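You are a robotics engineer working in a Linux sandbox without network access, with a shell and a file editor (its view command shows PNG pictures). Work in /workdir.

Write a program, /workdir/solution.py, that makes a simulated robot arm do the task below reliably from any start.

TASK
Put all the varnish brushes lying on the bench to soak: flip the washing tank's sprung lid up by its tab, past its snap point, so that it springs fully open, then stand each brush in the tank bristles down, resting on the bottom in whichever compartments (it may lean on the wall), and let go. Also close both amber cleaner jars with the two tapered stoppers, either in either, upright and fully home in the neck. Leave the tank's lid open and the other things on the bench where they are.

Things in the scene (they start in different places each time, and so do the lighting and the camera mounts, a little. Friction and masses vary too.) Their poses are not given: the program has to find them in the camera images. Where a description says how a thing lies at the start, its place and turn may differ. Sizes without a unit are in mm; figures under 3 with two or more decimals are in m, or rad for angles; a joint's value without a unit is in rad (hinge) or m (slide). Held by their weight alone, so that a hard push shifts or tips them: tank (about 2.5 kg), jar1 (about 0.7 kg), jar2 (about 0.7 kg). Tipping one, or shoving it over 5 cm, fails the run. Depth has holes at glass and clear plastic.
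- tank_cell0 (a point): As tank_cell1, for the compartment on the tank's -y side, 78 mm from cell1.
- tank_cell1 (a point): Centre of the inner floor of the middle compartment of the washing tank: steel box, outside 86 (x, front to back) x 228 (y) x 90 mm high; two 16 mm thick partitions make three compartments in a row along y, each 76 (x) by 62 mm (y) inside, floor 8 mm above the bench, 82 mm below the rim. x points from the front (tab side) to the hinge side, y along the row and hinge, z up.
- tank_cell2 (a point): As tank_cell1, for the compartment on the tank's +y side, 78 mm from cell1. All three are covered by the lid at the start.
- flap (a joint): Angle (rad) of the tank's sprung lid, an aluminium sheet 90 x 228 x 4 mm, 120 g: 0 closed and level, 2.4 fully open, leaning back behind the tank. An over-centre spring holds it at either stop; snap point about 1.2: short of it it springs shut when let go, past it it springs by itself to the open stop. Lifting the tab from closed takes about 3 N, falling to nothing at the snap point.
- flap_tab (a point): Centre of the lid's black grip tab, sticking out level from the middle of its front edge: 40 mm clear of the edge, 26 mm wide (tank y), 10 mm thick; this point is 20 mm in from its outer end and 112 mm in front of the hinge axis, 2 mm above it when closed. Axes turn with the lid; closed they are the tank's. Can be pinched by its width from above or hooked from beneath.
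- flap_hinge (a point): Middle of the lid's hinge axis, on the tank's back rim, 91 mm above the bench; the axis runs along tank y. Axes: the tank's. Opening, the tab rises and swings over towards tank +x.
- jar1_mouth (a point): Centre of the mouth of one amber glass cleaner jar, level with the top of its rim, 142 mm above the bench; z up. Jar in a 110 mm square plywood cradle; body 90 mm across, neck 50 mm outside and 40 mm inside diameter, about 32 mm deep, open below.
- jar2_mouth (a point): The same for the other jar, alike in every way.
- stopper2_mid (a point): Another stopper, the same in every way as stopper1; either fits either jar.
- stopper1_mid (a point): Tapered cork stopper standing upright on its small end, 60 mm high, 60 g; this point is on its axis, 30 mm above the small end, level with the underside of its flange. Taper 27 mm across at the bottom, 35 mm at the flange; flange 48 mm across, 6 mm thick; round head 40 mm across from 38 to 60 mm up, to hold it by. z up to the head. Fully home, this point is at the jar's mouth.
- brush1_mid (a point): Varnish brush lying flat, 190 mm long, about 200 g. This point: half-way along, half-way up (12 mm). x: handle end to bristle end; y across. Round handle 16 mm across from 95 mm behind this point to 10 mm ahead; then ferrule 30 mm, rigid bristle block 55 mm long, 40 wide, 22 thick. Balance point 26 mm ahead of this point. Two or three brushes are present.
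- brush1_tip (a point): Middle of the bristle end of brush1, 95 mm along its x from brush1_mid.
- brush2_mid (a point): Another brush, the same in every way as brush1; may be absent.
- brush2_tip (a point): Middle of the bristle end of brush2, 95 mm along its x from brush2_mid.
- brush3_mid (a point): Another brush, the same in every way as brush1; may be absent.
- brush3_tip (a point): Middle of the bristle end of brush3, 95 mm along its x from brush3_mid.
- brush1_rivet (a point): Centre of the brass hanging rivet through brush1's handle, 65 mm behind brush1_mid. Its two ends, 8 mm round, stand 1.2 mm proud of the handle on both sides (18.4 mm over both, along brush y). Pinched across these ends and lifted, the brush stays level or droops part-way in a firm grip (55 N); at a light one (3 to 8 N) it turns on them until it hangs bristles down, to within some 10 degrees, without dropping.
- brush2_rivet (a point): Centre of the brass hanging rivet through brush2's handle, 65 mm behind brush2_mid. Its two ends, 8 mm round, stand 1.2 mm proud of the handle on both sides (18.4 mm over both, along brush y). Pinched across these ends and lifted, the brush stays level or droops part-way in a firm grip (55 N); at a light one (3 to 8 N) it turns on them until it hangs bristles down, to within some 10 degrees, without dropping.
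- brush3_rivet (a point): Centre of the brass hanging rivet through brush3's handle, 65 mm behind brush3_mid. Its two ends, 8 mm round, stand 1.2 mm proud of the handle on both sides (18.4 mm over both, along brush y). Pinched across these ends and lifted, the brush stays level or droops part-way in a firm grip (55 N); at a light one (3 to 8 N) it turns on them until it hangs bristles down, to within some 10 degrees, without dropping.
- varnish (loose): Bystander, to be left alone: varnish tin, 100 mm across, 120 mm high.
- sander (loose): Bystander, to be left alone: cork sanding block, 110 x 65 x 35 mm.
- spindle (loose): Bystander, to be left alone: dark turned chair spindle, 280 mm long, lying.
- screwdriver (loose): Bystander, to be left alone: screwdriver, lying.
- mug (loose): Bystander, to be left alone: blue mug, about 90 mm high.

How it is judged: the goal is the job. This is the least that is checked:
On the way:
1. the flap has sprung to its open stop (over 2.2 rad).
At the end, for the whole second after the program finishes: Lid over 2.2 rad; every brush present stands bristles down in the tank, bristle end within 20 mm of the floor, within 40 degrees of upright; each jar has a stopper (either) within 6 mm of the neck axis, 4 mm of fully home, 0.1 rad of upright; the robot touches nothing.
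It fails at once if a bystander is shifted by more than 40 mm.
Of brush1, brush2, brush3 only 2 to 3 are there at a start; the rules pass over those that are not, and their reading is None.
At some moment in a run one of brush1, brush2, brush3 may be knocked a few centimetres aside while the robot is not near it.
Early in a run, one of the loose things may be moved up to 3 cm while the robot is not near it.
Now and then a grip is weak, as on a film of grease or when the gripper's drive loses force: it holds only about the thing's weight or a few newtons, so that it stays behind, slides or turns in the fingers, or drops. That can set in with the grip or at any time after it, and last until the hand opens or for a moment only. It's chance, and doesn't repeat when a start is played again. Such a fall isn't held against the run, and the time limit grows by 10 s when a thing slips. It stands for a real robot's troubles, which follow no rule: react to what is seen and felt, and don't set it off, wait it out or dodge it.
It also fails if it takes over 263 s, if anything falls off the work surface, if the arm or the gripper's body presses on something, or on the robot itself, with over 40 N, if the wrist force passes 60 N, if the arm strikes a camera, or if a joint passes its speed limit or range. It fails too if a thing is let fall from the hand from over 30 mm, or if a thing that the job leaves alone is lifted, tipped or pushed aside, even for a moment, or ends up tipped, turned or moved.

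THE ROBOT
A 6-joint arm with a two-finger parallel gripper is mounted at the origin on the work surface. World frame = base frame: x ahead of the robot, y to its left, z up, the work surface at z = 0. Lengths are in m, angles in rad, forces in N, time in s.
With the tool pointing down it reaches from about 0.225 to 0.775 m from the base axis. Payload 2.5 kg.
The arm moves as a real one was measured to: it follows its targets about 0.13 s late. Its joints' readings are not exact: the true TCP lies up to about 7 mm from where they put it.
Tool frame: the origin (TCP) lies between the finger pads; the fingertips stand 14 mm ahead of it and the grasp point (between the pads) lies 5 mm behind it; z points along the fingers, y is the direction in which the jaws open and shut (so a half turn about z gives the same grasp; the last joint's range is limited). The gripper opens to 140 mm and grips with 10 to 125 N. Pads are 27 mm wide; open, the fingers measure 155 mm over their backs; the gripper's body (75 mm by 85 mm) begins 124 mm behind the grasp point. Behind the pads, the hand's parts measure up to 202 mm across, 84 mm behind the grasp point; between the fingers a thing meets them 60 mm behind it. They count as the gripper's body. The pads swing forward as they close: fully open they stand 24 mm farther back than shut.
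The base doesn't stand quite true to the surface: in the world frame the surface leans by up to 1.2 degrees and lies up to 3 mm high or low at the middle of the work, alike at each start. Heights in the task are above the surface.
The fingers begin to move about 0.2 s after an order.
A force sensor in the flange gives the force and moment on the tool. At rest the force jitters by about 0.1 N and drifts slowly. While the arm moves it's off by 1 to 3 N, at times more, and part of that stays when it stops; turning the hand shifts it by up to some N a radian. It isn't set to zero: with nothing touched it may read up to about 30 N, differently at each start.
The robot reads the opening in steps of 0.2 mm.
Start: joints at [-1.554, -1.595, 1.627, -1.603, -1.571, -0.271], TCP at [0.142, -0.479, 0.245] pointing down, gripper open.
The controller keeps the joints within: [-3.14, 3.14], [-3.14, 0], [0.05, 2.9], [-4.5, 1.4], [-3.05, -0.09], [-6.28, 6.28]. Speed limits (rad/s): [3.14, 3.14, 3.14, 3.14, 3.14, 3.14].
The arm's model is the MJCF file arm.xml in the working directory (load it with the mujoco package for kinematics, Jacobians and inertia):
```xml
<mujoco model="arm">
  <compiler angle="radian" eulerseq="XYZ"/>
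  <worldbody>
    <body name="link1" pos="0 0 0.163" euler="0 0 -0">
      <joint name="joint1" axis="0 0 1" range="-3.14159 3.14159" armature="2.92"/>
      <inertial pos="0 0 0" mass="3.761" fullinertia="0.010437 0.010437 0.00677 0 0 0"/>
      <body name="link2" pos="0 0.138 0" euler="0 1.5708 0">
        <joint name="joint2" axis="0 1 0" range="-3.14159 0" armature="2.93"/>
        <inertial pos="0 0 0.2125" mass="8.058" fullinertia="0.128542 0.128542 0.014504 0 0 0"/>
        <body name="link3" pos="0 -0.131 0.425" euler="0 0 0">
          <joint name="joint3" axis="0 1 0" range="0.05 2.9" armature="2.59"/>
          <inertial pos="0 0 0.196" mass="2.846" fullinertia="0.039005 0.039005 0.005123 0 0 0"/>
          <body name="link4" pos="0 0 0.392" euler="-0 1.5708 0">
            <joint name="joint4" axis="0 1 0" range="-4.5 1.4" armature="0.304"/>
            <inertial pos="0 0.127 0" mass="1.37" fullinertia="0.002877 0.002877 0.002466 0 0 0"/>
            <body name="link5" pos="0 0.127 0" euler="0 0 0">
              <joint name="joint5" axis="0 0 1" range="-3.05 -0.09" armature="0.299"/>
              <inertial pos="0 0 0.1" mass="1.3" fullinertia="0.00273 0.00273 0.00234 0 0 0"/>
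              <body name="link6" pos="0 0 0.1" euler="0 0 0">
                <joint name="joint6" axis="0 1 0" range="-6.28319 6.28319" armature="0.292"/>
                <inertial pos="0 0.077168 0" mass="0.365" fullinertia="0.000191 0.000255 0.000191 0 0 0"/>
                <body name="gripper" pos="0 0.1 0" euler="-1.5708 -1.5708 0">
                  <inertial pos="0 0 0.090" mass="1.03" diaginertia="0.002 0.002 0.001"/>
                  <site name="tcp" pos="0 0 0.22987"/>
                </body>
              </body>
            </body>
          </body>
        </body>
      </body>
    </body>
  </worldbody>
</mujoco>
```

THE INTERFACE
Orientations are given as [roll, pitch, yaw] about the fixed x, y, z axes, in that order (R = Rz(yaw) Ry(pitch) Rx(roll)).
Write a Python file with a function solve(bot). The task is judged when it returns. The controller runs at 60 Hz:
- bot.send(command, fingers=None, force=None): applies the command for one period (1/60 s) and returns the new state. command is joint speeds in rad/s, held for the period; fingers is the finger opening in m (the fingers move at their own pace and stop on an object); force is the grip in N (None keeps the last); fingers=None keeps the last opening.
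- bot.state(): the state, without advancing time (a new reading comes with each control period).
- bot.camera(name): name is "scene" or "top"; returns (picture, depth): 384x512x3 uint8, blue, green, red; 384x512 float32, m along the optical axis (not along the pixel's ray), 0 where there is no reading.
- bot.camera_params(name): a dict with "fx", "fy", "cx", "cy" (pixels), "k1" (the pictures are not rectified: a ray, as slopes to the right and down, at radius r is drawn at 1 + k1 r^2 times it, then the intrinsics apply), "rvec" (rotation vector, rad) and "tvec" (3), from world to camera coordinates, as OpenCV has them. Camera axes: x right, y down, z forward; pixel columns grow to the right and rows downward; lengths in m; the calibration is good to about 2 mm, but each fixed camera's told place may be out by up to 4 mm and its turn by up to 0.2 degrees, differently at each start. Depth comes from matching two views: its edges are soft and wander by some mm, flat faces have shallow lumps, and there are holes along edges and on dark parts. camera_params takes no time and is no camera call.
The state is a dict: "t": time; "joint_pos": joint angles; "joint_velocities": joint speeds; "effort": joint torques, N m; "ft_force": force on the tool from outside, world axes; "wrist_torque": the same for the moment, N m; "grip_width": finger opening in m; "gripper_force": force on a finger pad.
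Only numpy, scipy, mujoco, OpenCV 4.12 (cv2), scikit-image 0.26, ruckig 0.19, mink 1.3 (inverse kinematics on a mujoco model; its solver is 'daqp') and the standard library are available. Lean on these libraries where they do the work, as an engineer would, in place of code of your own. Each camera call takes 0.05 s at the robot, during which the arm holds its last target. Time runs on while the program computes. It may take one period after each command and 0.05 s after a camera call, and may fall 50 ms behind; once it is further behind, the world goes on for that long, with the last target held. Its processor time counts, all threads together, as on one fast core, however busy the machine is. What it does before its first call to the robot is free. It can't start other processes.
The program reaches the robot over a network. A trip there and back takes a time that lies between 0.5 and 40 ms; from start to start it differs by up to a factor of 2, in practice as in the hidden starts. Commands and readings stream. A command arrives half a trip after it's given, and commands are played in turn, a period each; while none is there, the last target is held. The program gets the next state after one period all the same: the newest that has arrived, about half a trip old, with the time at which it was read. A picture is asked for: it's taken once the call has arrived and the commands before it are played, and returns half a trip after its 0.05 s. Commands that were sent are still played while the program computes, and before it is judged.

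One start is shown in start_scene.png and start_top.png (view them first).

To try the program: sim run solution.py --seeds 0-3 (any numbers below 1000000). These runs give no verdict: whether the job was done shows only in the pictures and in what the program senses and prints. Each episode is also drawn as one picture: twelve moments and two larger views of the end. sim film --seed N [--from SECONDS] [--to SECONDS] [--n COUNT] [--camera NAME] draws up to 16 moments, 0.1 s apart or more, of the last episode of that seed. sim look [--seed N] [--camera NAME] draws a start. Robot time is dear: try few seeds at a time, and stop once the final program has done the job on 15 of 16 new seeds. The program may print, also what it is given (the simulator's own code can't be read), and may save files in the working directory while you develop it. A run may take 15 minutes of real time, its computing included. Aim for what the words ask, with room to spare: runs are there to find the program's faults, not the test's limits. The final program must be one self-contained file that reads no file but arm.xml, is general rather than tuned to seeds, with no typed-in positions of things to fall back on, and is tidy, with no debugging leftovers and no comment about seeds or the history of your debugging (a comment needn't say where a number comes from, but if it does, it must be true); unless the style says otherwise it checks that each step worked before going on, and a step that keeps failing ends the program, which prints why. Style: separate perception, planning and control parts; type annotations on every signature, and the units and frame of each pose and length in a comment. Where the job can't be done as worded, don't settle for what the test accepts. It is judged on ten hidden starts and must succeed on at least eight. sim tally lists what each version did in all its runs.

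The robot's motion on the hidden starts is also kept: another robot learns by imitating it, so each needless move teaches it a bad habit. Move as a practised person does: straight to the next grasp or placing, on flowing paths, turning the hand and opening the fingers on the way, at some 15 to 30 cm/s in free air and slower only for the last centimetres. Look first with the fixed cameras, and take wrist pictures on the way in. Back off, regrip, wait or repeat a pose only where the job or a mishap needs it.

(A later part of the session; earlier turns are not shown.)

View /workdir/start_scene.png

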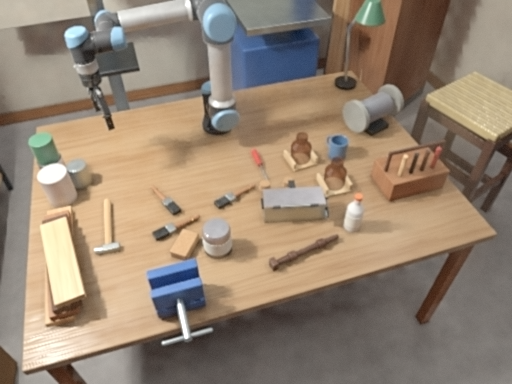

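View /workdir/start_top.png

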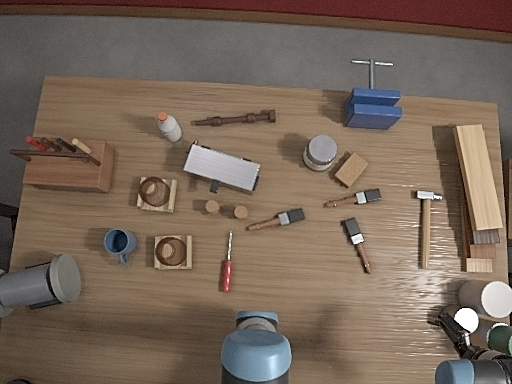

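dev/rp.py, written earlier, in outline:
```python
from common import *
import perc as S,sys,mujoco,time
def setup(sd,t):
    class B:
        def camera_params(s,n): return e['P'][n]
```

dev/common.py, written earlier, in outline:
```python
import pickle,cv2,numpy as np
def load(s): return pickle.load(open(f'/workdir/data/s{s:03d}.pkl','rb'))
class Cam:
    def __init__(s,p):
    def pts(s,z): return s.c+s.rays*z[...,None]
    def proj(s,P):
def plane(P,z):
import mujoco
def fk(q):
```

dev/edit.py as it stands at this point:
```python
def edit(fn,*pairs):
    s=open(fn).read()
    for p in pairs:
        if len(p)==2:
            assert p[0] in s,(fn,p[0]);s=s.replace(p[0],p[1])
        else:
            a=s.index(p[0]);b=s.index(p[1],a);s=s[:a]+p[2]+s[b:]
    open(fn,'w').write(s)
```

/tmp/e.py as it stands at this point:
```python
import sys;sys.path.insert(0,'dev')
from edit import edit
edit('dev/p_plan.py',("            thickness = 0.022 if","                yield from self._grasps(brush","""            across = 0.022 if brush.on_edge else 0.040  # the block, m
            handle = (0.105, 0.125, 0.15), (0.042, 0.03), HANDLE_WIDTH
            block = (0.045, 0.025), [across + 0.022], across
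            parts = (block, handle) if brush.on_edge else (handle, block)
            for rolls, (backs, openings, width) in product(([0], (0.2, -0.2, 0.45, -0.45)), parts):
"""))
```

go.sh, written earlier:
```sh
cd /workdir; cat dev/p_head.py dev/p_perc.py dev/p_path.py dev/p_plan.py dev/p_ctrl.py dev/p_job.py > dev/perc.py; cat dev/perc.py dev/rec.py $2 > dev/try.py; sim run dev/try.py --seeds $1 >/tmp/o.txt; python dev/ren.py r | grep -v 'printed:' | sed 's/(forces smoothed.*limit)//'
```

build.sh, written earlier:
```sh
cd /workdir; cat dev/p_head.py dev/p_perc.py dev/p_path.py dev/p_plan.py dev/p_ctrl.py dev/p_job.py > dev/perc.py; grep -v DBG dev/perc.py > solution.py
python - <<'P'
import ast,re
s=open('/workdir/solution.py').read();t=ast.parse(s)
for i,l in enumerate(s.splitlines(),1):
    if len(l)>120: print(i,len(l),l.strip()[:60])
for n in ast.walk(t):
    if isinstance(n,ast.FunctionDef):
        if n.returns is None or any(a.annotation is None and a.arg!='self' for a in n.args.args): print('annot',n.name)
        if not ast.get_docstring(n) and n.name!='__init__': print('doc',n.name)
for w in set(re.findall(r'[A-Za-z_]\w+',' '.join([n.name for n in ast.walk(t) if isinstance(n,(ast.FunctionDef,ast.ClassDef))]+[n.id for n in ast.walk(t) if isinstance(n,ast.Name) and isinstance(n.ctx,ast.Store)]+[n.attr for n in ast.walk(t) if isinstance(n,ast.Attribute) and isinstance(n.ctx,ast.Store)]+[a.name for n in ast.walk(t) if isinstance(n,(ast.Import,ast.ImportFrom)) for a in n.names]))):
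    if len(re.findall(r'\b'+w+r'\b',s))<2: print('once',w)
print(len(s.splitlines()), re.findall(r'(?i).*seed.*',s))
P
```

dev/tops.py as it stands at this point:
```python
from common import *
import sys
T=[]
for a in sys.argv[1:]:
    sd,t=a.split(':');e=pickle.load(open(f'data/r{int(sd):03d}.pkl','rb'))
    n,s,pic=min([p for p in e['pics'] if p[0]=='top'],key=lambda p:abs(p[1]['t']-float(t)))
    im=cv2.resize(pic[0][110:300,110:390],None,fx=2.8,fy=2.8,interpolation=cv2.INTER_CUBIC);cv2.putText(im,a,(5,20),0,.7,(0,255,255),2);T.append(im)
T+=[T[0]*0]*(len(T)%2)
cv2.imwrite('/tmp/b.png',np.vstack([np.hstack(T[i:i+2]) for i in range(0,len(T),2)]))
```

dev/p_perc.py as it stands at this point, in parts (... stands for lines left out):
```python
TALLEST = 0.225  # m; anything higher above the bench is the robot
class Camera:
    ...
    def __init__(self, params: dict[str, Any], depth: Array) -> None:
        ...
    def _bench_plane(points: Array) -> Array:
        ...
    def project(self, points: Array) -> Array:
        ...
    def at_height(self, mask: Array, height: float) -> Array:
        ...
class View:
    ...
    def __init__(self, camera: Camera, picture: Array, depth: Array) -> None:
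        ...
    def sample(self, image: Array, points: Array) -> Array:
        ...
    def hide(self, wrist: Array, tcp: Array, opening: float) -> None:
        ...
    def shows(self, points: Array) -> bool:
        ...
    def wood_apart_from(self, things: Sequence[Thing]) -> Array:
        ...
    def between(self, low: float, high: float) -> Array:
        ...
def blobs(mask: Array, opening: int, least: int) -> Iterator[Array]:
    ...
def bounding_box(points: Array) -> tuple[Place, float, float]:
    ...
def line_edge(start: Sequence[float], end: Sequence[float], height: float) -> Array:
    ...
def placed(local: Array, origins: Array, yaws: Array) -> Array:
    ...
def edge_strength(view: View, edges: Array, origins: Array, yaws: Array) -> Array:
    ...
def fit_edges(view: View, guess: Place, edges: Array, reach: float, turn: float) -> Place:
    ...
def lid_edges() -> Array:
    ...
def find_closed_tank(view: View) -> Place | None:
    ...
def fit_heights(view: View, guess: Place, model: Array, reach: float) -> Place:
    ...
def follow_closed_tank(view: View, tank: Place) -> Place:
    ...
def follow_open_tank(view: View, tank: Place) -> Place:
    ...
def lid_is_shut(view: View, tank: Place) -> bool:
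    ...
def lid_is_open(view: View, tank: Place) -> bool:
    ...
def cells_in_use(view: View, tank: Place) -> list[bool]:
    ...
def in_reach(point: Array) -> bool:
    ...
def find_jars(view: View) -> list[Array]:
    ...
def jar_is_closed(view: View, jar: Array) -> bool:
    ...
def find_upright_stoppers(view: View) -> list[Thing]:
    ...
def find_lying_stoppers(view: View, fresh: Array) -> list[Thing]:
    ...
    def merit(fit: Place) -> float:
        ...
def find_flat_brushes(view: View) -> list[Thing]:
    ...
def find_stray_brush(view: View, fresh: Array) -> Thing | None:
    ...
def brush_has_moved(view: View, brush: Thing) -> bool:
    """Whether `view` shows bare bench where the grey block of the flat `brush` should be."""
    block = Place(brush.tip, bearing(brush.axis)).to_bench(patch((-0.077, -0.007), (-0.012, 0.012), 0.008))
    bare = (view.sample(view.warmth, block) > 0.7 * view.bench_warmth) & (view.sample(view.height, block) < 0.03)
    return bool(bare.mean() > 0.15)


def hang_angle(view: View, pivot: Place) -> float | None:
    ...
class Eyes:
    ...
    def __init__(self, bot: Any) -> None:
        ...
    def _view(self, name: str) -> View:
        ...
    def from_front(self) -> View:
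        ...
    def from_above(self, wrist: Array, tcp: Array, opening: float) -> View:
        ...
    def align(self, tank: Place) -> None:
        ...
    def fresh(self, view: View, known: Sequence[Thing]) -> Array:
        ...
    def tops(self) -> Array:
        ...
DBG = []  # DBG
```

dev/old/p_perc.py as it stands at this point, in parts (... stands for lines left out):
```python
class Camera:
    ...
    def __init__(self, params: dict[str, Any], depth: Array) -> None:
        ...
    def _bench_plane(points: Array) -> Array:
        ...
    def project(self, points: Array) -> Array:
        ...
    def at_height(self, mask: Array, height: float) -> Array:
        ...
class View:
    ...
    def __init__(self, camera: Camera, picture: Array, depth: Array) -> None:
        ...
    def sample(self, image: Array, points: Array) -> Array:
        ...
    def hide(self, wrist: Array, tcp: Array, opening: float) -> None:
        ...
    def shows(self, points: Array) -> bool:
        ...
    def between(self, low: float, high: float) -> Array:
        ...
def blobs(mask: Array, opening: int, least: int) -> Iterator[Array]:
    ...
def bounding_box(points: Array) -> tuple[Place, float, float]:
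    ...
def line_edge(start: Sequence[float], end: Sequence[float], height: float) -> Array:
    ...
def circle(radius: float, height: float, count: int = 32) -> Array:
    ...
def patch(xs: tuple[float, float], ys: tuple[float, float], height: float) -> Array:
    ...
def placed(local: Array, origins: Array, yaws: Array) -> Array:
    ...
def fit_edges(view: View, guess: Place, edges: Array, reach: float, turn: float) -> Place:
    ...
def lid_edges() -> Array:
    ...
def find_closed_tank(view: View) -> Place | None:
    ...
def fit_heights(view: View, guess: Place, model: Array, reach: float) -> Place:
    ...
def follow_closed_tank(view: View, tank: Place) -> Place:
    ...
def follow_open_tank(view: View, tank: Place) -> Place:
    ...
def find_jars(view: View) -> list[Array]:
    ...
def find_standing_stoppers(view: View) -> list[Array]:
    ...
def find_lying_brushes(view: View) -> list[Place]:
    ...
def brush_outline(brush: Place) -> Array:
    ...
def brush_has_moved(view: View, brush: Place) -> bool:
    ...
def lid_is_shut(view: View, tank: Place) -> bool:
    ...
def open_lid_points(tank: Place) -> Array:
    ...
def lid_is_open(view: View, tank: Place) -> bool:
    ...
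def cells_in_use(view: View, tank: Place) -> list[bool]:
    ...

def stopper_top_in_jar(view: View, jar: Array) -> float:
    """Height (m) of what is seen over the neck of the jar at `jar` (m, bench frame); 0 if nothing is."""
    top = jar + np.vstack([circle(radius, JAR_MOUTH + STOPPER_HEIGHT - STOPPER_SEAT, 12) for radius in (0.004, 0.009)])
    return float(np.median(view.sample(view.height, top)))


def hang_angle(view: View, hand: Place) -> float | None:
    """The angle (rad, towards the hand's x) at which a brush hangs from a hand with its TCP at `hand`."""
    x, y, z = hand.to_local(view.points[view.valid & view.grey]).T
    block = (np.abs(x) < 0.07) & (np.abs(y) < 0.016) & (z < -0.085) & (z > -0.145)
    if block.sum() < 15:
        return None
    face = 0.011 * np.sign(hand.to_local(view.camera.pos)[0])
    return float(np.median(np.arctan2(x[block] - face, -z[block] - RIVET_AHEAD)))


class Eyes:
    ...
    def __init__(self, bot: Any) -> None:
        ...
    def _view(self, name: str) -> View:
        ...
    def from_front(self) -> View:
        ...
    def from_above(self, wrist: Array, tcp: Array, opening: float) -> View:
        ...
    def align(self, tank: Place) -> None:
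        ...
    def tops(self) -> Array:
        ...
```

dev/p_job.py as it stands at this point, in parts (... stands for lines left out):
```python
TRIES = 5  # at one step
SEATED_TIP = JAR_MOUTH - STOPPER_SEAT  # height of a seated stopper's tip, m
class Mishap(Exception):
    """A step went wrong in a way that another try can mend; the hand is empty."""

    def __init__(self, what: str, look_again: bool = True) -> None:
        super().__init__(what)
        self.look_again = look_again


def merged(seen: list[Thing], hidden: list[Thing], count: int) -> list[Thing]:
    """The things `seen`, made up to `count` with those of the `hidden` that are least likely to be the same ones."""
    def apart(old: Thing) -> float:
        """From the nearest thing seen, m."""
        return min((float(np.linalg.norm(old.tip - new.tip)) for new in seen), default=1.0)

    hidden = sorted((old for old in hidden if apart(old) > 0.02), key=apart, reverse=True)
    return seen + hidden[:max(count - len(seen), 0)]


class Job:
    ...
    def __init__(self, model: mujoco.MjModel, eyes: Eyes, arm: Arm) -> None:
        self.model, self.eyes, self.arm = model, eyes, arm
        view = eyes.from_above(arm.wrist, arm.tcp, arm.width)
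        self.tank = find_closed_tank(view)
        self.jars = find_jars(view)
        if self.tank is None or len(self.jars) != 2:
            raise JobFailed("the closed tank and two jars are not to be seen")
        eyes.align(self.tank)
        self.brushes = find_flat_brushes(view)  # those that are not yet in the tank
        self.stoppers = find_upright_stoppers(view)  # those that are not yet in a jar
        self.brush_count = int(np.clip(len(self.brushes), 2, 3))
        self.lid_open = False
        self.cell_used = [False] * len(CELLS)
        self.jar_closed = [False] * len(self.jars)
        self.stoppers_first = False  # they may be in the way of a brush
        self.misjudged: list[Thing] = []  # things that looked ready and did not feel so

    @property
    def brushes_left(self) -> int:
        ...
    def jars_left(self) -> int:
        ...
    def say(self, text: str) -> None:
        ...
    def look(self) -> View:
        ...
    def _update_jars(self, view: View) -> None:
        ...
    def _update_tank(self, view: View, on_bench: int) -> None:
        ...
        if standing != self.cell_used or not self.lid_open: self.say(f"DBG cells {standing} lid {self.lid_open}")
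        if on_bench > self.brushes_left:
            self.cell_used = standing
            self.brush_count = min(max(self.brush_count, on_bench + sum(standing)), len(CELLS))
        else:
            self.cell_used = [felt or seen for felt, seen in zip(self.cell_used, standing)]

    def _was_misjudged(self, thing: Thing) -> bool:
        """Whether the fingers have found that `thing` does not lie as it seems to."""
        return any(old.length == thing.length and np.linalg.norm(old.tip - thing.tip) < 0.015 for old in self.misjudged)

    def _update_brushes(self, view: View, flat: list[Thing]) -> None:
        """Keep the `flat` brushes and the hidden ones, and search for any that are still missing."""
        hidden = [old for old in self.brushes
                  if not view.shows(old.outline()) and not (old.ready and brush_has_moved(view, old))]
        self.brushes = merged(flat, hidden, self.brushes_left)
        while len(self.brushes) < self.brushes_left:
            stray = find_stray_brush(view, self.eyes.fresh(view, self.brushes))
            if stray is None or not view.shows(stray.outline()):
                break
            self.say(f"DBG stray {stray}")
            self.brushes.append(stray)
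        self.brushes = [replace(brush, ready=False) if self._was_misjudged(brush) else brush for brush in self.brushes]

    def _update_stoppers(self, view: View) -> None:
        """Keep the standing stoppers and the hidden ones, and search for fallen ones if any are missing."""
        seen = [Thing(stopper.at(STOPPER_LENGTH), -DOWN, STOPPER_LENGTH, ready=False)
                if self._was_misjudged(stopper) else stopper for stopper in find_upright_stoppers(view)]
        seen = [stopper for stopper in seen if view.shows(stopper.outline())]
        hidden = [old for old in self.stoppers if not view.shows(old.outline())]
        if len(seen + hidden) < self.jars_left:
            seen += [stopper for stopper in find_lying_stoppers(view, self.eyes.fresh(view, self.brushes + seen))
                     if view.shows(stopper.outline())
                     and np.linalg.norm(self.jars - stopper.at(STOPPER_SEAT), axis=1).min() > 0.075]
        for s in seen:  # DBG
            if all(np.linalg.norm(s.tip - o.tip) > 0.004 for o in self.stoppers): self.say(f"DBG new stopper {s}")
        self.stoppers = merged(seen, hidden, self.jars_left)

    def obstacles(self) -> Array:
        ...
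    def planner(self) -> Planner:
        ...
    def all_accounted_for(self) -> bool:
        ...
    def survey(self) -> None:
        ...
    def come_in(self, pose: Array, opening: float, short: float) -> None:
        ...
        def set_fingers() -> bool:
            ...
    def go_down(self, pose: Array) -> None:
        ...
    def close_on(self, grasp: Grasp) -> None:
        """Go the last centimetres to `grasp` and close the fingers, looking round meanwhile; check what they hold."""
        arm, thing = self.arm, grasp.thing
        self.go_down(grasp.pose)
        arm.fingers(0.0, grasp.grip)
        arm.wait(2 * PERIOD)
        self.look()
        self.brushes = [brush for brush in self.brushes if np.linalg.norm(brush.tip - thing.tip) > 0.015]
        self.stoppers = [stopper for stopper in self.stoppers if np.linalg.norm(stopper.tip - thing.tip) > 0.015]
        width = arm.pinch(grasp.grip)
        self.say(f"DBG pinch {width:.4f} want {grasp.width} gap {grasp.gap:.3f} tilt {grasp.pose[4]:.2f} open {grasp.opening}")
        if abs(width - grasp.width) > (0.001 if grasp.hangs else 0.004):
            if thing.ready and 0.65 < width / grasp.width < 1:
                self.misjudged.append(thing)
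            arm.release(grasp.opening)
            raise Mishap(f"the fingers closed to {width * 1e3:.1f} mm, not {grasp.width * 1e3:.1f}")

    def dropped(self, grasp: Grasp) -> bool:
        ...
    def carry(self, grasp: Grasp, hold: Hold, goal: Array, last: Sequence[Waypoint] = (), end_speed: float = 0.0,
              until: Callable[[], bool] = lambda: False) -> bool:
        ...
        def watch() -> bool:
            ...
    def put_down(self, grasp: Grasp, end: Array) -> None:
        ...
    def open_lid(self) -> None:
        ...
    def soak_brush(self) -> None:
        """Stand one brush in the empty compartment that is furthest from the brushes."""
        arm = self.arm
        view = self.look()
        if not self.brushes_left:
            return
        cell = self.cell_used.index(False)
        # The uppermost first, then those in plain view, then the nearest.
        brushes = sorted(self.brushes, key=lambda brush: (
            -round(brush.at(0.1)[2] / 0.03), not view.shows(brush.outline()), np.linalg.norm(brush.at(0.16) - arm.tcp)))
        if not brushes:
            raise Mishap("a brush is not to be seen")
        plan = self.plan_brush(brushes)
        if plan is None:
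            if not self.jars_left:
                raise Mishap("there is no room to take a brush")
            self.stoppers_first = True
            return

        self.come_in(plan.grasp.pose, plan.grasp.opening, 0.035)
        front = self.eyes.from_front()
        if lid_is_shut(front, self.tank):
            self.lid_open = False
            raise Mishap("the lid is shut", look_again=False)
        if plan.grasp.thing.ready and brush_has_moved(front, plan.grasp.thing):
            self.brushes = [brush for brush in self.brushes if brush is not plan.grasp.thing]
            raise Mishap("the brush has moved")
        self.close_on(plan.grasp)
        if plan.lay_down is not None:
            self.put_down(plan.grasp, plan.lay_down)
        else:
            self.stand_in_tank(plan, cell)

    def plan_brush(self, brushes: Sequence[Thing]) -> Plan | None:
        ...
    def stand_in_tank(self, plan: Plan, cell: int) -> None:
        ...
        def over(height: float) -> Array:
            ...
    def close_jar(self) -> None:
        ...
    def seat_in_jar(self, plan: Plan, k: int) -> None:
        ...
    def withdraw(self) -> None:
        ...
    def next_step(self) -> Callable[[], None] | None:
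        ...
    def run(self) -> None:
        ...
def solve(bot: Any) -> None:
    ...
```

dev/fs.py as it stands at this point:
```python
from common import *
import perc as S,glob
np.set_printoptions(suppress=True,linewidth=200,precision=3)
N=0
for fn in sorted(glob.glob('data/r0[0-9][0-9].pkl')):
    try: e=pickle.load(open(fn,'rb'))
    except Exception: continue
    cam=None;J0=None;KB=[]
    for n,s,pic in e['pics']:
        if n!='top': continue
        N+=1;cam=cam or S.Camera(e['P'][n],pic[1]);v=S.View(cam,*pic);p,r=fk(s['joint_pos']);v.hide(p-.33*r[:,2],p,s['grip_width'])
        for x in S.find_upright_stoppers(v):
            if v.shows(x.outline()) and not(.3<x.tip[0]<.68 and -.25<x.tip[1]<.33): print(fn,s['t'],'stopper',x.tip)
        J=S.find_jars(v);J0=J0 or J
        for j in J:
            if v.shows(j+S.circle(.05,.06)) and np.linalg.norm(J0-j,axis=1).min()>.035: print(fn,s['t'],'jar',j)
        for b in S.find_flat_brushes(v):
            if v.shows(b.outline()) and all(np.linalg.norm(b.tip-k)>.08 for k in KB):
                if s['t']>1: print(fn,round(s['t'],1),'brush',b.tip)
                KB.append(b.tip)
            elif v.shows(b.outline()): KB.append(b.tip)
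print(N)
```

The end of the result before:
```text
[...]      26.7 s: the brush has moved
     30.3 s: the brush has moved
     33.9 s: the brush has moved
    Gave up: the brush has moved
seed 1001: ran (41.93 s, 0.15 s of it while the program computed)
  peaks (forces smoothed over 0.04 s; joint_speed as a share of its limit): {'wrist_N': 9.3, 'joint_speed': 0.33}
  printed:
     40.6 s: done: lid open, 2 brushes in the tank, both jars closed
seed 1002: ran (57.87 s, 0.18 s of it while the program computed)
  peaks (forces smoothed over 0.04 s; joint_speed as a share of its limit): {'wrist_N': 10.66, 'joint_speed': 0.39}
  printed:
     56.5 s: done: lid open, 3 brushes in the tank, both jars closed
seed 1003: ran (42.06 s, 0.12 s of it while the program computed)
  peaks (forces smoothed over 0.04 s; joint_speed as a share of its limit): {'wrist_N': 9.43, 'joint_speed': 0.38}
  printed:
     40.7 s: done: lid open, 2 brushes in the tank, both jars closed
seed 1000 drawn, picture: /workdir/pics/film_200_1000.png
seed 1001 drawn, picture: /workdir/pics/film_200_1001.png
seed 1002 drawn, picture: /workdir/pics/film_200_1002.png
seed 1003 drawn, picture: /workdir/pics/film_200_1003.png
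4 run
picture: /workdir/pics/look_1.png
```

```bash
cd /workdir && cat dev/ren.py; bash dev/go.sh 1000 | cut -c1-200; ls data/r1000.pkl; python - <<'E'
import sys;sys.path.insert(0,'dev')
from rp import *
e=pickle.load(open('data/r1000.pkl','rb'))
ey,v,tk,J,P,obs=setup(1000,23);B=S.find_flat_brushes(v);print(B)
T=[];cam=None
for n,s,pic in e['pics']:
    if n=='scene':
        cam=cam or S.Camera(e['P'][n],pic[1]);f=S.View(cam,*pic)
        if s['t']<1: cam.pos+=tk.pos-S.follow_closed_tank(f,tk).pos
        b=B[0];block=S.Place(b.tip,S.bearing(b.axis)).to_bench(S.patch((-0.077,-0.007),(-0.012,0.012),0.008))
        w=f.sample(f.warmth,block)/f.bench_warmth;h=f.sample(f.height,block);bare=(w>.7)&(h<.03);print(s['t'],bare.mean())
        if s['t']<1 or 19<s['t']<24:
            c=cam.project(b.at(.06)).astype(int);im=cv2.resize(pic[0][c[1]-35:c[1]+35,c[0]-35:c[0]+35],None,fx=8,fy=8,interpolation=cv2.INTER_CUBIC)
            for p,k in zip(cam.project(block),bare): cv2.circle(im,((p-c+35.5)*8).astype(int).tolist(),2,(0,0,255) if k else (0,255,0),-1)
            T.append(im)
cv2.imwrite('/tmp/b.png',np.hstack(T))
E
```

View /tmp/b.png

```text
import re,os,sys
t=open('/tmp/o.txt').read();print(re.sub(r' *KEY \d+\n','',t))
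for s,k in re.findall(r'seed (\d+): .*?KEY (\d+)',t,re.S):
    f=f'data/{sys.argv[1]}{k}.pkl'
    if os.path.exists(f): os.rename(f,f'data/{sys.argv[1]}{int(s):03d}.pkl')
seed 1000: ran (36.85 s, 0.17 s of it while the program computed)
  peaks : {'wrist_N': 8.31, 'joint_speed': 0.39}
     10.4 s: DBG pinch 0.0175 want 0.0175 gap 0.023 tilt 0.00 open 0.042
     14.1 s: DBG angle 0.025 hold 0.11
     15.7 s: DBG floor -0.4 w 0.0175
     19.4 s: the brush has moved
     21.0 s: DBG a brush has moved
     21.0 s: DBG new stopper Thing(tip=array([ 0.50790351, -0.001493  ,  0.        ]), axis=array([ 0.,  0., -1.]), length=0.06, ready=True, on_edge=False)
     21.0 s: DBG new stopper Thing(tip=array([0.37079113, 0.25067929, 0.        ]), axis=array([ 0.,  0., -1.]), length=0.06, ready=True, on_edge=False)
     23.0 s: the brush has moved
     24.6 s: DBG a brush has moved
     24.6 s: DBG new stopper Thing(tip=array([ 0.50789722, -0.00143157,  0.        ]), axis=array([ 0.,  0., -1.]), length=0.06, ready=True, on_edge=False)
     24.6 s: DBG new stopper Thing(tip=array([0.37055962, 0.25061556, 0.        ]), axis=array([ 0.,  0., -1.]), length=0.06, ready=True, on_edge=False)
     26.5 s: the brush has moved
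     28.2 s: DBG a brush has moved
     28.2 s: DBG new stopper Thing(tip=array([ 0.50803062, -0.00169974,  0.        ]), axis=array([ 0.,  0., -1.]), length=0.06, ready=True, on_edge=False)
     28.2 s: DBG new stopper Thing(tip=array([0.37065234, 0.25065677, 0.        ]), axis=array([ 0.,  0., -1.]), length=0.06, ready=True, on_edge=False)
     30.2 s: the brush has moved
     31.9 s: DBG a brush has moved
     31.9 s: DBG new stopper Thing(tip=array([ 0.50787816, -0.00148987,  0.        ]), axis=array([ 0.,  0., -1.]), length=0.06, ready=True, on_edge=False)
     31.9 s: DBG new stopper Thing(tip=array([0.37080262, 0.25058945, 0.        ]), axis=array([ 0.,  0., -1.]), length=0.06, ready=True, on_edge=False)
     33.8 s: the brush has moved
     35.4 s: DBG a brush has moved
     35.4 s: DBG new stopper Thing(tip=array([ 0.50812065, -0.0016841 ,  0.        ]), axis=array([ 0.,  0., -1.]), length=0.06, ready=True, on_edge=False)
     35.4 s: DBG new stopper Thing(tip=array([0.37057546, 0.25062717, 0.        ]), axis=array([ 0.,  0., -1.]), length=0.06, ready=True, on_edge=False)
    Gave up: the brush has moved
seed 1000 drawn, picture: /workdir/pics/film_201_1000.png
1 run

data/r1000.pkl
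[Thing(tip=array([ 0.659, -0.109,  0.011]), axis=array([ 0.94 , -0.341,  0.   ]), length=0.19, ready=True, on_edge=False), Thing(tip=array([ 0.478, -0.452,  0.011]), axis=array([ 0.062, -0.998,  0.   ]), length=0.19, ready=True, on_edge=False)]
0.15 0.0
3.8583 0.0
9.3417 0.0
14.1333 0.0
19.4167 0.0
23.0083 0.0
26.5917 0.0
30.2667 0.0
33.8417 0.0
```

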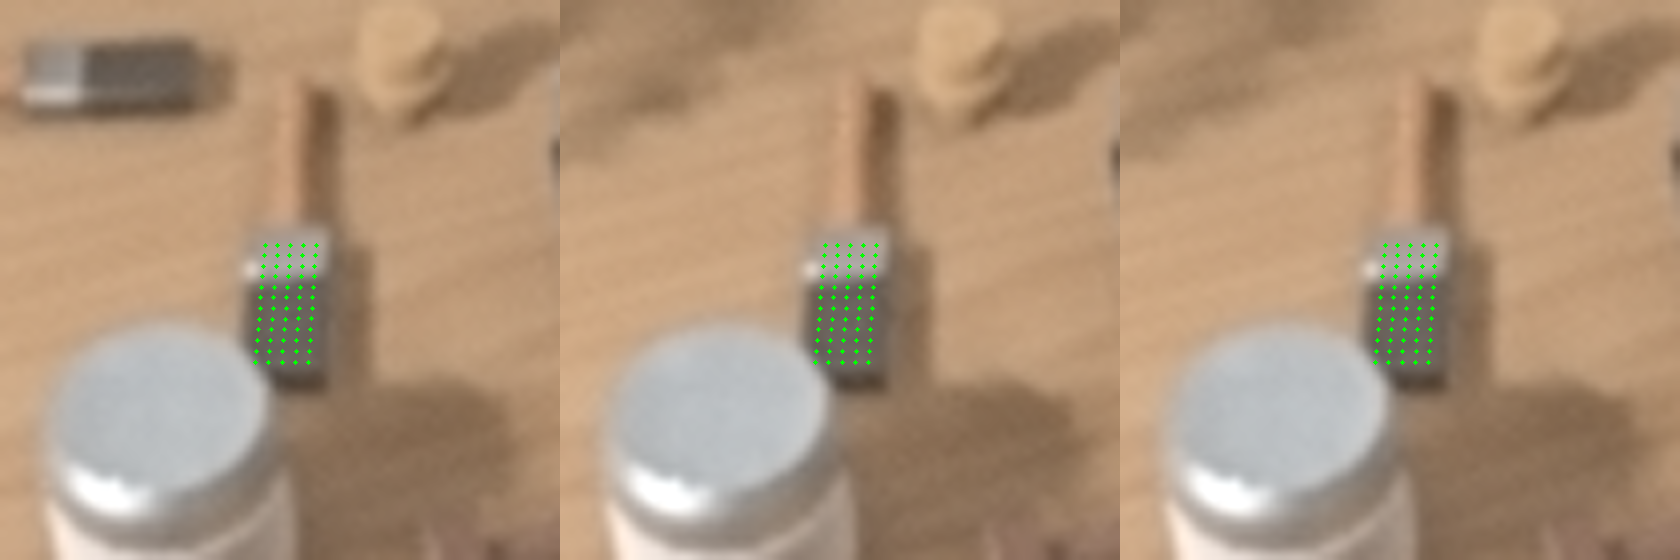

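```bash
cd /workdir && python - <<'E'
import sys;sys.path.insert(0,'dev')
from rp import *
e=pickle.load(open('data/r1000.pkl','rb'))
ey,v,tk,J,P,obs=setup(1000,23);B=S.find_flat_brushes(v)
T=[];cam=None
for n,s,pic in e['pics']:
    if n=='scene':
        cam=cam or S.Camera(e['P'][n],pic[1]);f=S.View(cam,*pic)
        if s['t']<1: cam.pos+=tk.pos-S.follow_closed_tank(f,tk).pos
        b=B[1];block=S.Place(b.tip,S.bearing(b.axis)).to_bench(S.patch((-0.077,-0.007),(-0.012,0.012),0.008))
        w=f.sample(f.warmth,block)/f.bench_warmth;h=f.sample(f.height,block);bare=(w>.7)&(h<.03);print(s['t'],bare.mean(),h[bare].round(3))
        if s['t']<1 or 19<s['t']<24:
            c=cam.project(b.at(.06)).astype(int);im=cv2.resize(pic[0][c[1]-35:c[1]+35,c[0]-35:c[0]+35],None,fx=8,fy=8,interpolation=cv2.INTER_CUBIC)
            for p,k in zip(cam.project(block),bare): cv2.circle(im,((p-c+35.5)*8).astype(int).tolist(),2,(0,0,255) if k else (0,255,0),-1)
            T.append(im)
cv2.imwrite('/tmp/b.png',np.hstack(T))
E
```

View /tmp/b.png

```text
0.15 0.21666666666666667 [0.018 0.02  0.019 0.019 0.02  0.019 0.019 0.014 0.018 0.015 0.015 0.016 0.015]
3.8583 0.21666666666666667 [0.018 0.018 0.017 0.016 0.013 0.017 0.017 0.014 0.018 0.015 0.018 0.018 0.016]
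9.3417 0.16666666666666666 [0.019 0.02  0.017 0.017 0.014 0.021 0.014 0.018 0.018 0.016]
14.1333 0.2 [0.023 0.02  0.021 0.025 0.021 0.018 0.014 0.02  0.018 0.018 0.017 0.015]
19.4167 0.21666666666666667 [0.017 0.014 0.016 0.019 0.019 0.019 0.019 0.015 0.02  0.017 0.018 0.015 0.014]
23.0083 0.21666666666666667 [0.016 0.017 0.016 0.018 0.02  0.019 0.019 0.017 0.02  0.018 0.017 0.015 0.014]
26.5917 0.21666666666666667 [0.016 0.017 0.018 0.021 0.02  0.02  0.019 0.017 0.02  0.02  0.021 0.02  0.017]
30.2667 0.21666666666666667 [0.019 0.015 0.018 0.017 0.017 0.016 0.019 0.015 0.02  0.017 0.017 0.017 0.015]
33.8417 0.21666666666666667 [0.019 0.02  0.02  0.019 0.022 0.022 0.02  0.017 0.023 0.019 0.019 0.018 0.015]
```

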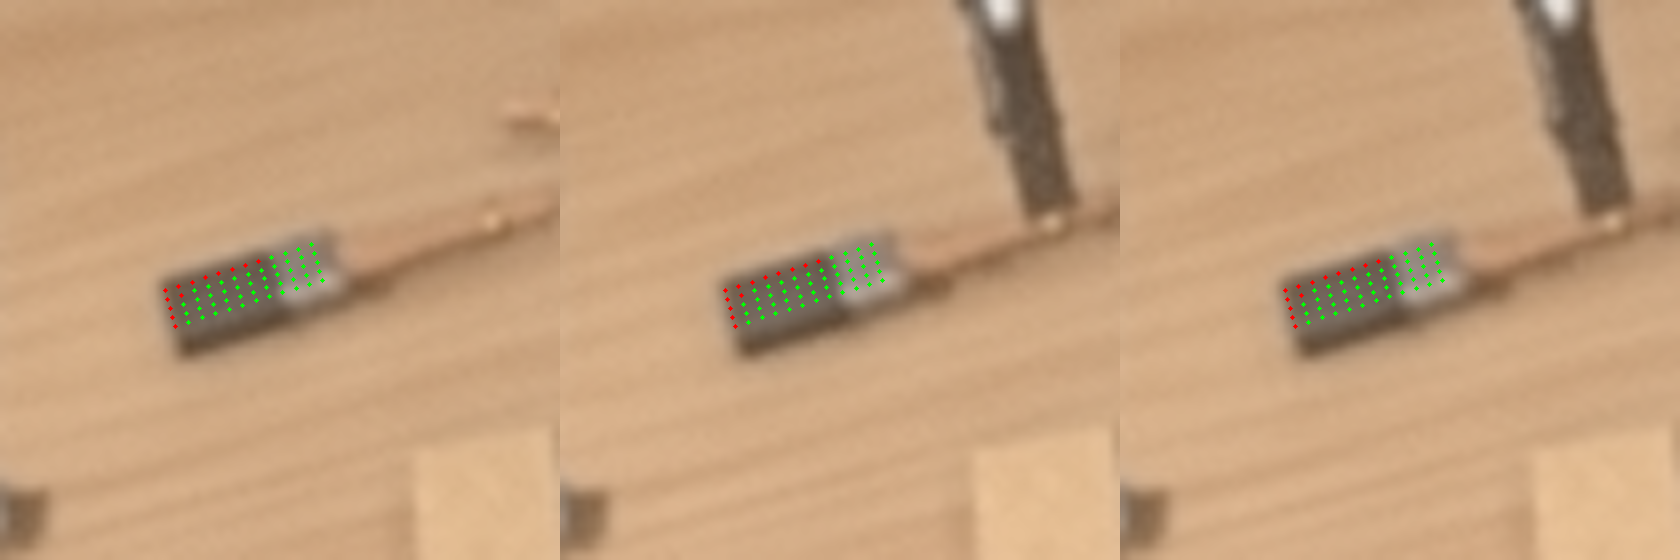

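```bash
cd /workdir && cat > dev/mv.py <<'E'
from common import *
import perc as S
np.set_printoptions(suppress=True,linewidth=200,precision=2)
V={'old':((-.077,-.007),(-.012,.012),.008,.7,.03),'a':((-.074,-.013),(-.009,.009),0,.7,.03),'b':((-.074,-.013),(-.012,.012),0,.8,.03),'c':((-.077,-.010),(-.012,.012),0,.75,.013),'d':((-.077,-.010),(-.012,.012),0.002,.8,.016)}
R={k:[] for k in V};rng=np.random.default_rng(0);RT={k:[] for k in V}
for sd in range(100):
    d=load(sd);pic=d['top'][0];cam=S.Camera(d['top_p'],pic[1]);v=S.View(cam,*pic);p,r=fk(d['state']['joint_pos']);v.hide(p-.33*r[:,2],p,.14)
    tk=S.find_closed_tank(v);pic=d['scene'][0];c2=S.Camera(d['scene_p'],pic[1]);f=S.View(c2,*pic);c2.pos+=tk.pos-S.follow_closed_tank(f,tk).pos
    for b in S.find_flat_brushes(v):
        a=rng.uniform(0,6.28)
        for k,(xs,ys,z,w,h) in V.items():
          for RR,vv in((R,f),(RT,v)):
            o=[]
            for m in(0,.01,.02,.03,.05):
                bl=S.Place(b.tip+m*S.heading(a),S.bearing(b.axis)).to_bench(S.patch(xs,ys,z));o.append(((vv.sample(vv.warmth,bl)>w*vv.bench_warmth)&(vv.sample(vv.height,bl)<h)).mean())
            RR[k].append(o)
for RR in(R,RT):
  for k,r in RR.items(): r=np.array(r);print(k,np.sort(r[:,0])[-6:],[(r>t).mean(0) for t in(.1,.15,.2)])
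E
python dev/mv.py
```

```text
old [0.17 0.17 0.2  0.22 0.27 0.32] [array([0.04, 0.38, 0.93, 0.98, 0.98]), array([0.02, 0.24, 0.87, 0.97, 0.98]), array([0.01, 0.11, 0.77, 0.95, 0.98])]
a [0.15 0.18 0.21 0.21 0.24 0.48] [array([0.04, 0.34, 0.78, 0.95, 0.98]), array([0.03, 0.27, 0.73, 0.93, 0.98]), array([0.02, 0.21, 0.61, 0.9 , 0.96])]
b [0.13 0.13 0.13 0.15 0.15 0.31] [array([0.05, 0.26, 0.65, 0.9 , 0.97]), array([0.  , 0.19, 0.56, 0.86, 0.95]), array([0.  , 0.1 , 0.47, 0.77, 0.95])]
c [0.12 0.12 0.13 0.13 0.15 0.22] [array([0.02, 0.28, 0.69, 0.93, 0.97]), array([0.  , 0.19, 0.55, 0.86, 0.96]), array([0.  , 0.12, 0.47, 0.79, 0.94])]
d [0.03 0.03 0.03 0.03 0.07 0.25] [array([0.  , 0.19, 0.62, 0.92, 0.97]), array([0.  , 0.12, 0.53, 0.88, 0.95]), array([0.  , 0.08, 0.44, 0.82, 0.94])]
old [0. 0. 0. 0. 0. 0.] [array([0.  , 0.19, 0.98, 0.99, 1.  ]), array([0.  , 0.06, 0.93, 0.99, 0.99]), array([0.  , 0.  , 0.74, 0.99, 0.99])]
a [0. 0. 0. 0. 0. 0.] [array([0.  , 0.07, 0.81, 0.99, 1.  ]), array([0.  , 0.06, 0.68, 0.98, 1.  ]), array([0.  , 0.04, 0.53, 0.96, 0.99])]
b [0. 0. 0. 0. 0. 0.] [array([0.  , 0.14, 0.65, 0.93, 0.95]), array([0.  , 0.06, 0.54, 0.88, 0.95]), array([0.  , 0.  , 0.37, 0.81, 0.93])]
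c [0. 0. 0. 0. 0. 0.] [array([0.  , 0.12, 0.68, 0.96, 0.99]), array([0.  , 0.06, 0.59, 0.9 , 0.98]), array([0.  , 0.  , 0.48, 0.85, 0.98])]
d [0. 0. 0. 0. 0. 0.] [array([0.  , 0.1 , 0.6 , 0.94, 0.96]), array([0.  , 0.03, 0.5 , 0.87, 0.95]), array([0.  , 0.  , 0.4 , 0.76, 0.94])]
```

```bash
cd /workdir && sed -i "s/^V=.*/V={'e':((-.078,-.008),(-.013,.013),.005,.8,.014),'f':((-.078,-.008),(-.013,.013),.005,.85,.03),'g':((-.08,-.006),(-.015,.015),.005,.85,.012),'h':((-.077,-.007),(-.012,.012),.008,.8,.014),'i':((-.08,-.006),(-.015,.015),.008,.8,.010)}/; s/(.1,.15,.2)/(.06,.1,.15)/" dev/mv.py; python dev/mv.py
```

```text
e [0.03 0.03 0.03 0.03 0.05 0.1 ] [array([0.  , 0.25, 0.86, 0.96, 0.97]), array([0.  , 0.14, 0.73, 0.93, 0.97]), array([0.  , 0.09, 0.59, 0.89, 0.97])]
f [0.03 0.03 0.03 0.03 0.1  0.15] [array([0.01, 0.23, 0.77, 0.96, 0.97]), array([0.  , 0.14, 0.64, 0.93, 0.97]), array([0.  , 0.08, 0.53, 0.88, 0.96])]
g [0.03 0.03 0.03 0.03 0.06 0.08] [array([0.01, 0.29, 0.81, 0.95, 0.97]), array([0.  , 0.15, 0.72, 0.93, 0.97]), array([0.  , 0.1 , 0.55, 0.88, 0.96])]
h [0.02 0.03 0.03 0.03 0.03 0.07] [array([0.  , 0.15, 0.86, 0.97, 0.98]), array([0.  , 0.05, 0.73, 0.94, 0.97]), array([0.  , 0.03, 0.58, 0.89, 0.96])]
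i [0.01 0.03 0.03 0.04 0.04 0.04] [array([0.  , 0.26, 0.9 , 0.96, 0.98]), array([0.  , 0.14, 0.79, 0.94, 0.97]), array([0.  , 0.05, 0.68, 0.89, 0.95])]
e [0. 0. 0. 0. 0. 0.] [array([0.  , 0.17, 0.88, 0.96, 0.99]), array([0.  , 0.13, 0.69, 0.95, 0.96]), array([0.  , 0.03, 0.56, 0.87, 0.95])]
f [0. 0. 0. 0. 0. 0.] [array([0.  , 0.18, 0.82, 0.91, 0.92]), array([0.  , 0.08, 0.69, 0.88, 0.9 ]), array([0.  , 0.04, 0.52, 0.82, 0.89])]
g [0.   0.   0.   0.   0.03 0.03] [array([0.  , 0.24, 0.81, 0.91, 0.93]), array([0.  , 0.16, 0.69, 0.88, 0.91]), array([0.  , 0.05, 0.55, 0.81, 0.89])]
h [0. 0. 0. 0. 0. 0.] [array([0.  , 0.11, 0.88, 0.96, 0.98]), array([0.  , 0.05, 0.69, 0.93, 0.97]), array([0.  , 0.  , 0.57, 0.88, 0.95])]
i [0.   0.   0.   0.   0.01 0.01] [array([0.  , 0.26, 0.91, 0.96, 0.99]), array([0.  , 0.17, 0.78, 0.95, 0.98]), array([0.  , 0.09, 0.68, 0.9 , 0.96])]
```

```bash
cd /workdir && cat > /tmp/e.py <<'E'
import sys;sys.path.insert(0,'dev')
from edit import edit
edit('dev/p_perc.py',("    block = Place(brush.tip, bearing(brush.axis))","\n\ndef hang_angle","""    block = Place(brush.tip, bearing(brush.axis)).to_bench(patch((-0.080, -0.006), (-0.015, 0.015), 0.008))
    bare = view.valid & (view.height < 0.010) & (view.warmth > 0.8 * view.bench_warmth)
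    return bool(view.sample(bare.astype(np.float32), block).mean() > 0.09)
"""))
edit('dev/p_job.py',("        if plan.grasp.thing.ready and brush_has_moved","            raise Mishap(\"the brush has moved\")","""        brush = plan.grasp.thing
        if brush.ready and not is_among(brush, self.doubted) and brush_has_moved(front, brush):
            self.brushes.remove(brush)
            self.doubted.append(brush)
"""),
("        self.misjudged: list[Thing] = []  # things that looked ready and did not feel so\n","""        self.misjudged: list[Thing] = []  # things that looked ready and did not feel so
        self.doubted: list[Thing] = []  # brushes that the front camera missed; it is not asked about them again
"""),
("    def _was_misjudged(","    def _update_brushes(",""),
("        self.brushes = [replace(brush, ready=False) if self._was_misjudged(brush) else brush for brush in self.brushes]",
 "        self.brushes = [replace(brush, ready=False) if is_among(brush, self.misjudged) else brush\n                        for brush in self.brushes]"),
("self._was_misjudged(stopper)","is_among(stopper, self.misjudged)"),
("        self.brushes = [brush for brush in self.brushes if np.linalg.norm(brush.tip - thing.tip) > 0.015]","        self.brushes = [brush for brush in self.brushes if not is_among(brush, [thing])]"),
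("        self.stoppers = [stopper for stopper in self.stoppers if np.linalg.norm(stopper.tip - thing.tip) > 0.015]","        self.stoppers = [stopper for stopper in self.stoppers if not is_among(stopper, [thing])]"),
("def merged(",'''def is_among(thing: Thing, others: Sequence[Thing]) -> bool:
    """Whether one of `others` is the same kind of thing in much the same place."""
    return any(other.length == thing.length and np.linalg.norm(other.tip - thing.tip) < 0.015 for other in others)


def merged('''))
E
python /tmp/e.py; bash dev/build.sh | grep -v once; cat > dev/mv2.py <<'E'
from common import *
import perc as S,glob
np.set_printoptions(suppress=True,linewidth=200,precision=2)
def frac(view,b):
    block=S.Place(b.tip,S.bearing(b.axis)).to_bench(S.patch((-0.080,-0.006),(-0.015,0.015),0.008));bare=view.valid&(view.height<0.010)&(view.warmth>0.8*view.bench_warmth);return view.sample(bare.astype(np.float32),block).mean()
R=[];rng=np.random.default_rng(0)
for sd in range(100):
    d=load(sd);pic=d['top'][0];cam=S.Camera(d['top_p'],pic[1]);v=S.View(cam,*pic);p,r=fk(d['state']['joint_pos']);v.hide(p-.33*r[:,2],p,.14)
    tk=S.find_closed_tank(v);pic=d['scene'][0];c2=S.Camera(d['scene_p'],pic[1]);f=S.View(c2,*pic);c2.pos+=tk.pos-S.follow_closed_tank(f,tk).pos
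    for b in S.find_flat_brushes(v):
        a=rng.uniform(0,6.28);R.append([frac(f,S.replace(b,tip=b.tip+m*S.heading(a))) for m in(0,.01,.02,.03,.05)])
R=np.array(R);print(np.sort(R[:,0])[-8:],(R>.09).mean(0))
H=[];L=[]
for fn in sorted(glob.glob('data/r0[0-9][0-9].pkl'))+['data/r1000.pkl']:
    try: e=pickle.load(open(fn,'rb'))
    except Exception: continue
    C={};K=[];tk=None
    for n,s,pic in e['pics']:
        first=n not in C
        if first: C[n]=S.Camera(e['P'][n],pic[1])
        v=S.View(C[n],*pic);p,r=fk(s['joint_pos'])
        if n=='top':
            v.hide(p-.33*r[:,2],p,s['grip_width']);K+=[b for b in S.find_flat_brushes(v) if v.shows(b.outline())];tk=tk or S.find_closed_tank(v)
        elif first: C[n].pos+=tk.pos-S.follow_closed_tank(v,tk).pos
        elif p[2]<.07:
            m=[b for b in K if np.linalg.norm((b.at(.16)-p)[:2])<.012]
            if m: H.append((frac(v,m[-1]),int(fn[6:-4]),s['t']))
            cells=np.vstack([S.patch((-0.02,0.01),(y-0.02,y+0.02),S.LID_TOP) for y in S.CELLS]);L.append(np.mean(np.abs(v.sample(v.height,tk.to_bench(cells))-S.LID_TOP)<0.009))
print(len(H),np.array(sorted(H)[-8:]),np.sort(L)[-8:])
E
python dev/mv2.py
```

```text
1623 []
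[0.02 0.02 0.02 0.02 0.02 0.03 0.03 0.04] [0.   0.15 0.83 0.95 0.97]
119 [[ 0.01 18.    8.81]
 [ 0.01 38.    9.32]
 [ 0.01  4.   20.73]
 [ 0.01 16.    9.97]
 [ 0.01 30.   46.14]
 [ 0.03  9.    8.8 ]
 [ 0.03 77.   18.33]
 [ 0.03 33.    8.62]] [0.25 0.25 0.26 0.26 0.28 0.29 0.31 0.31]
```

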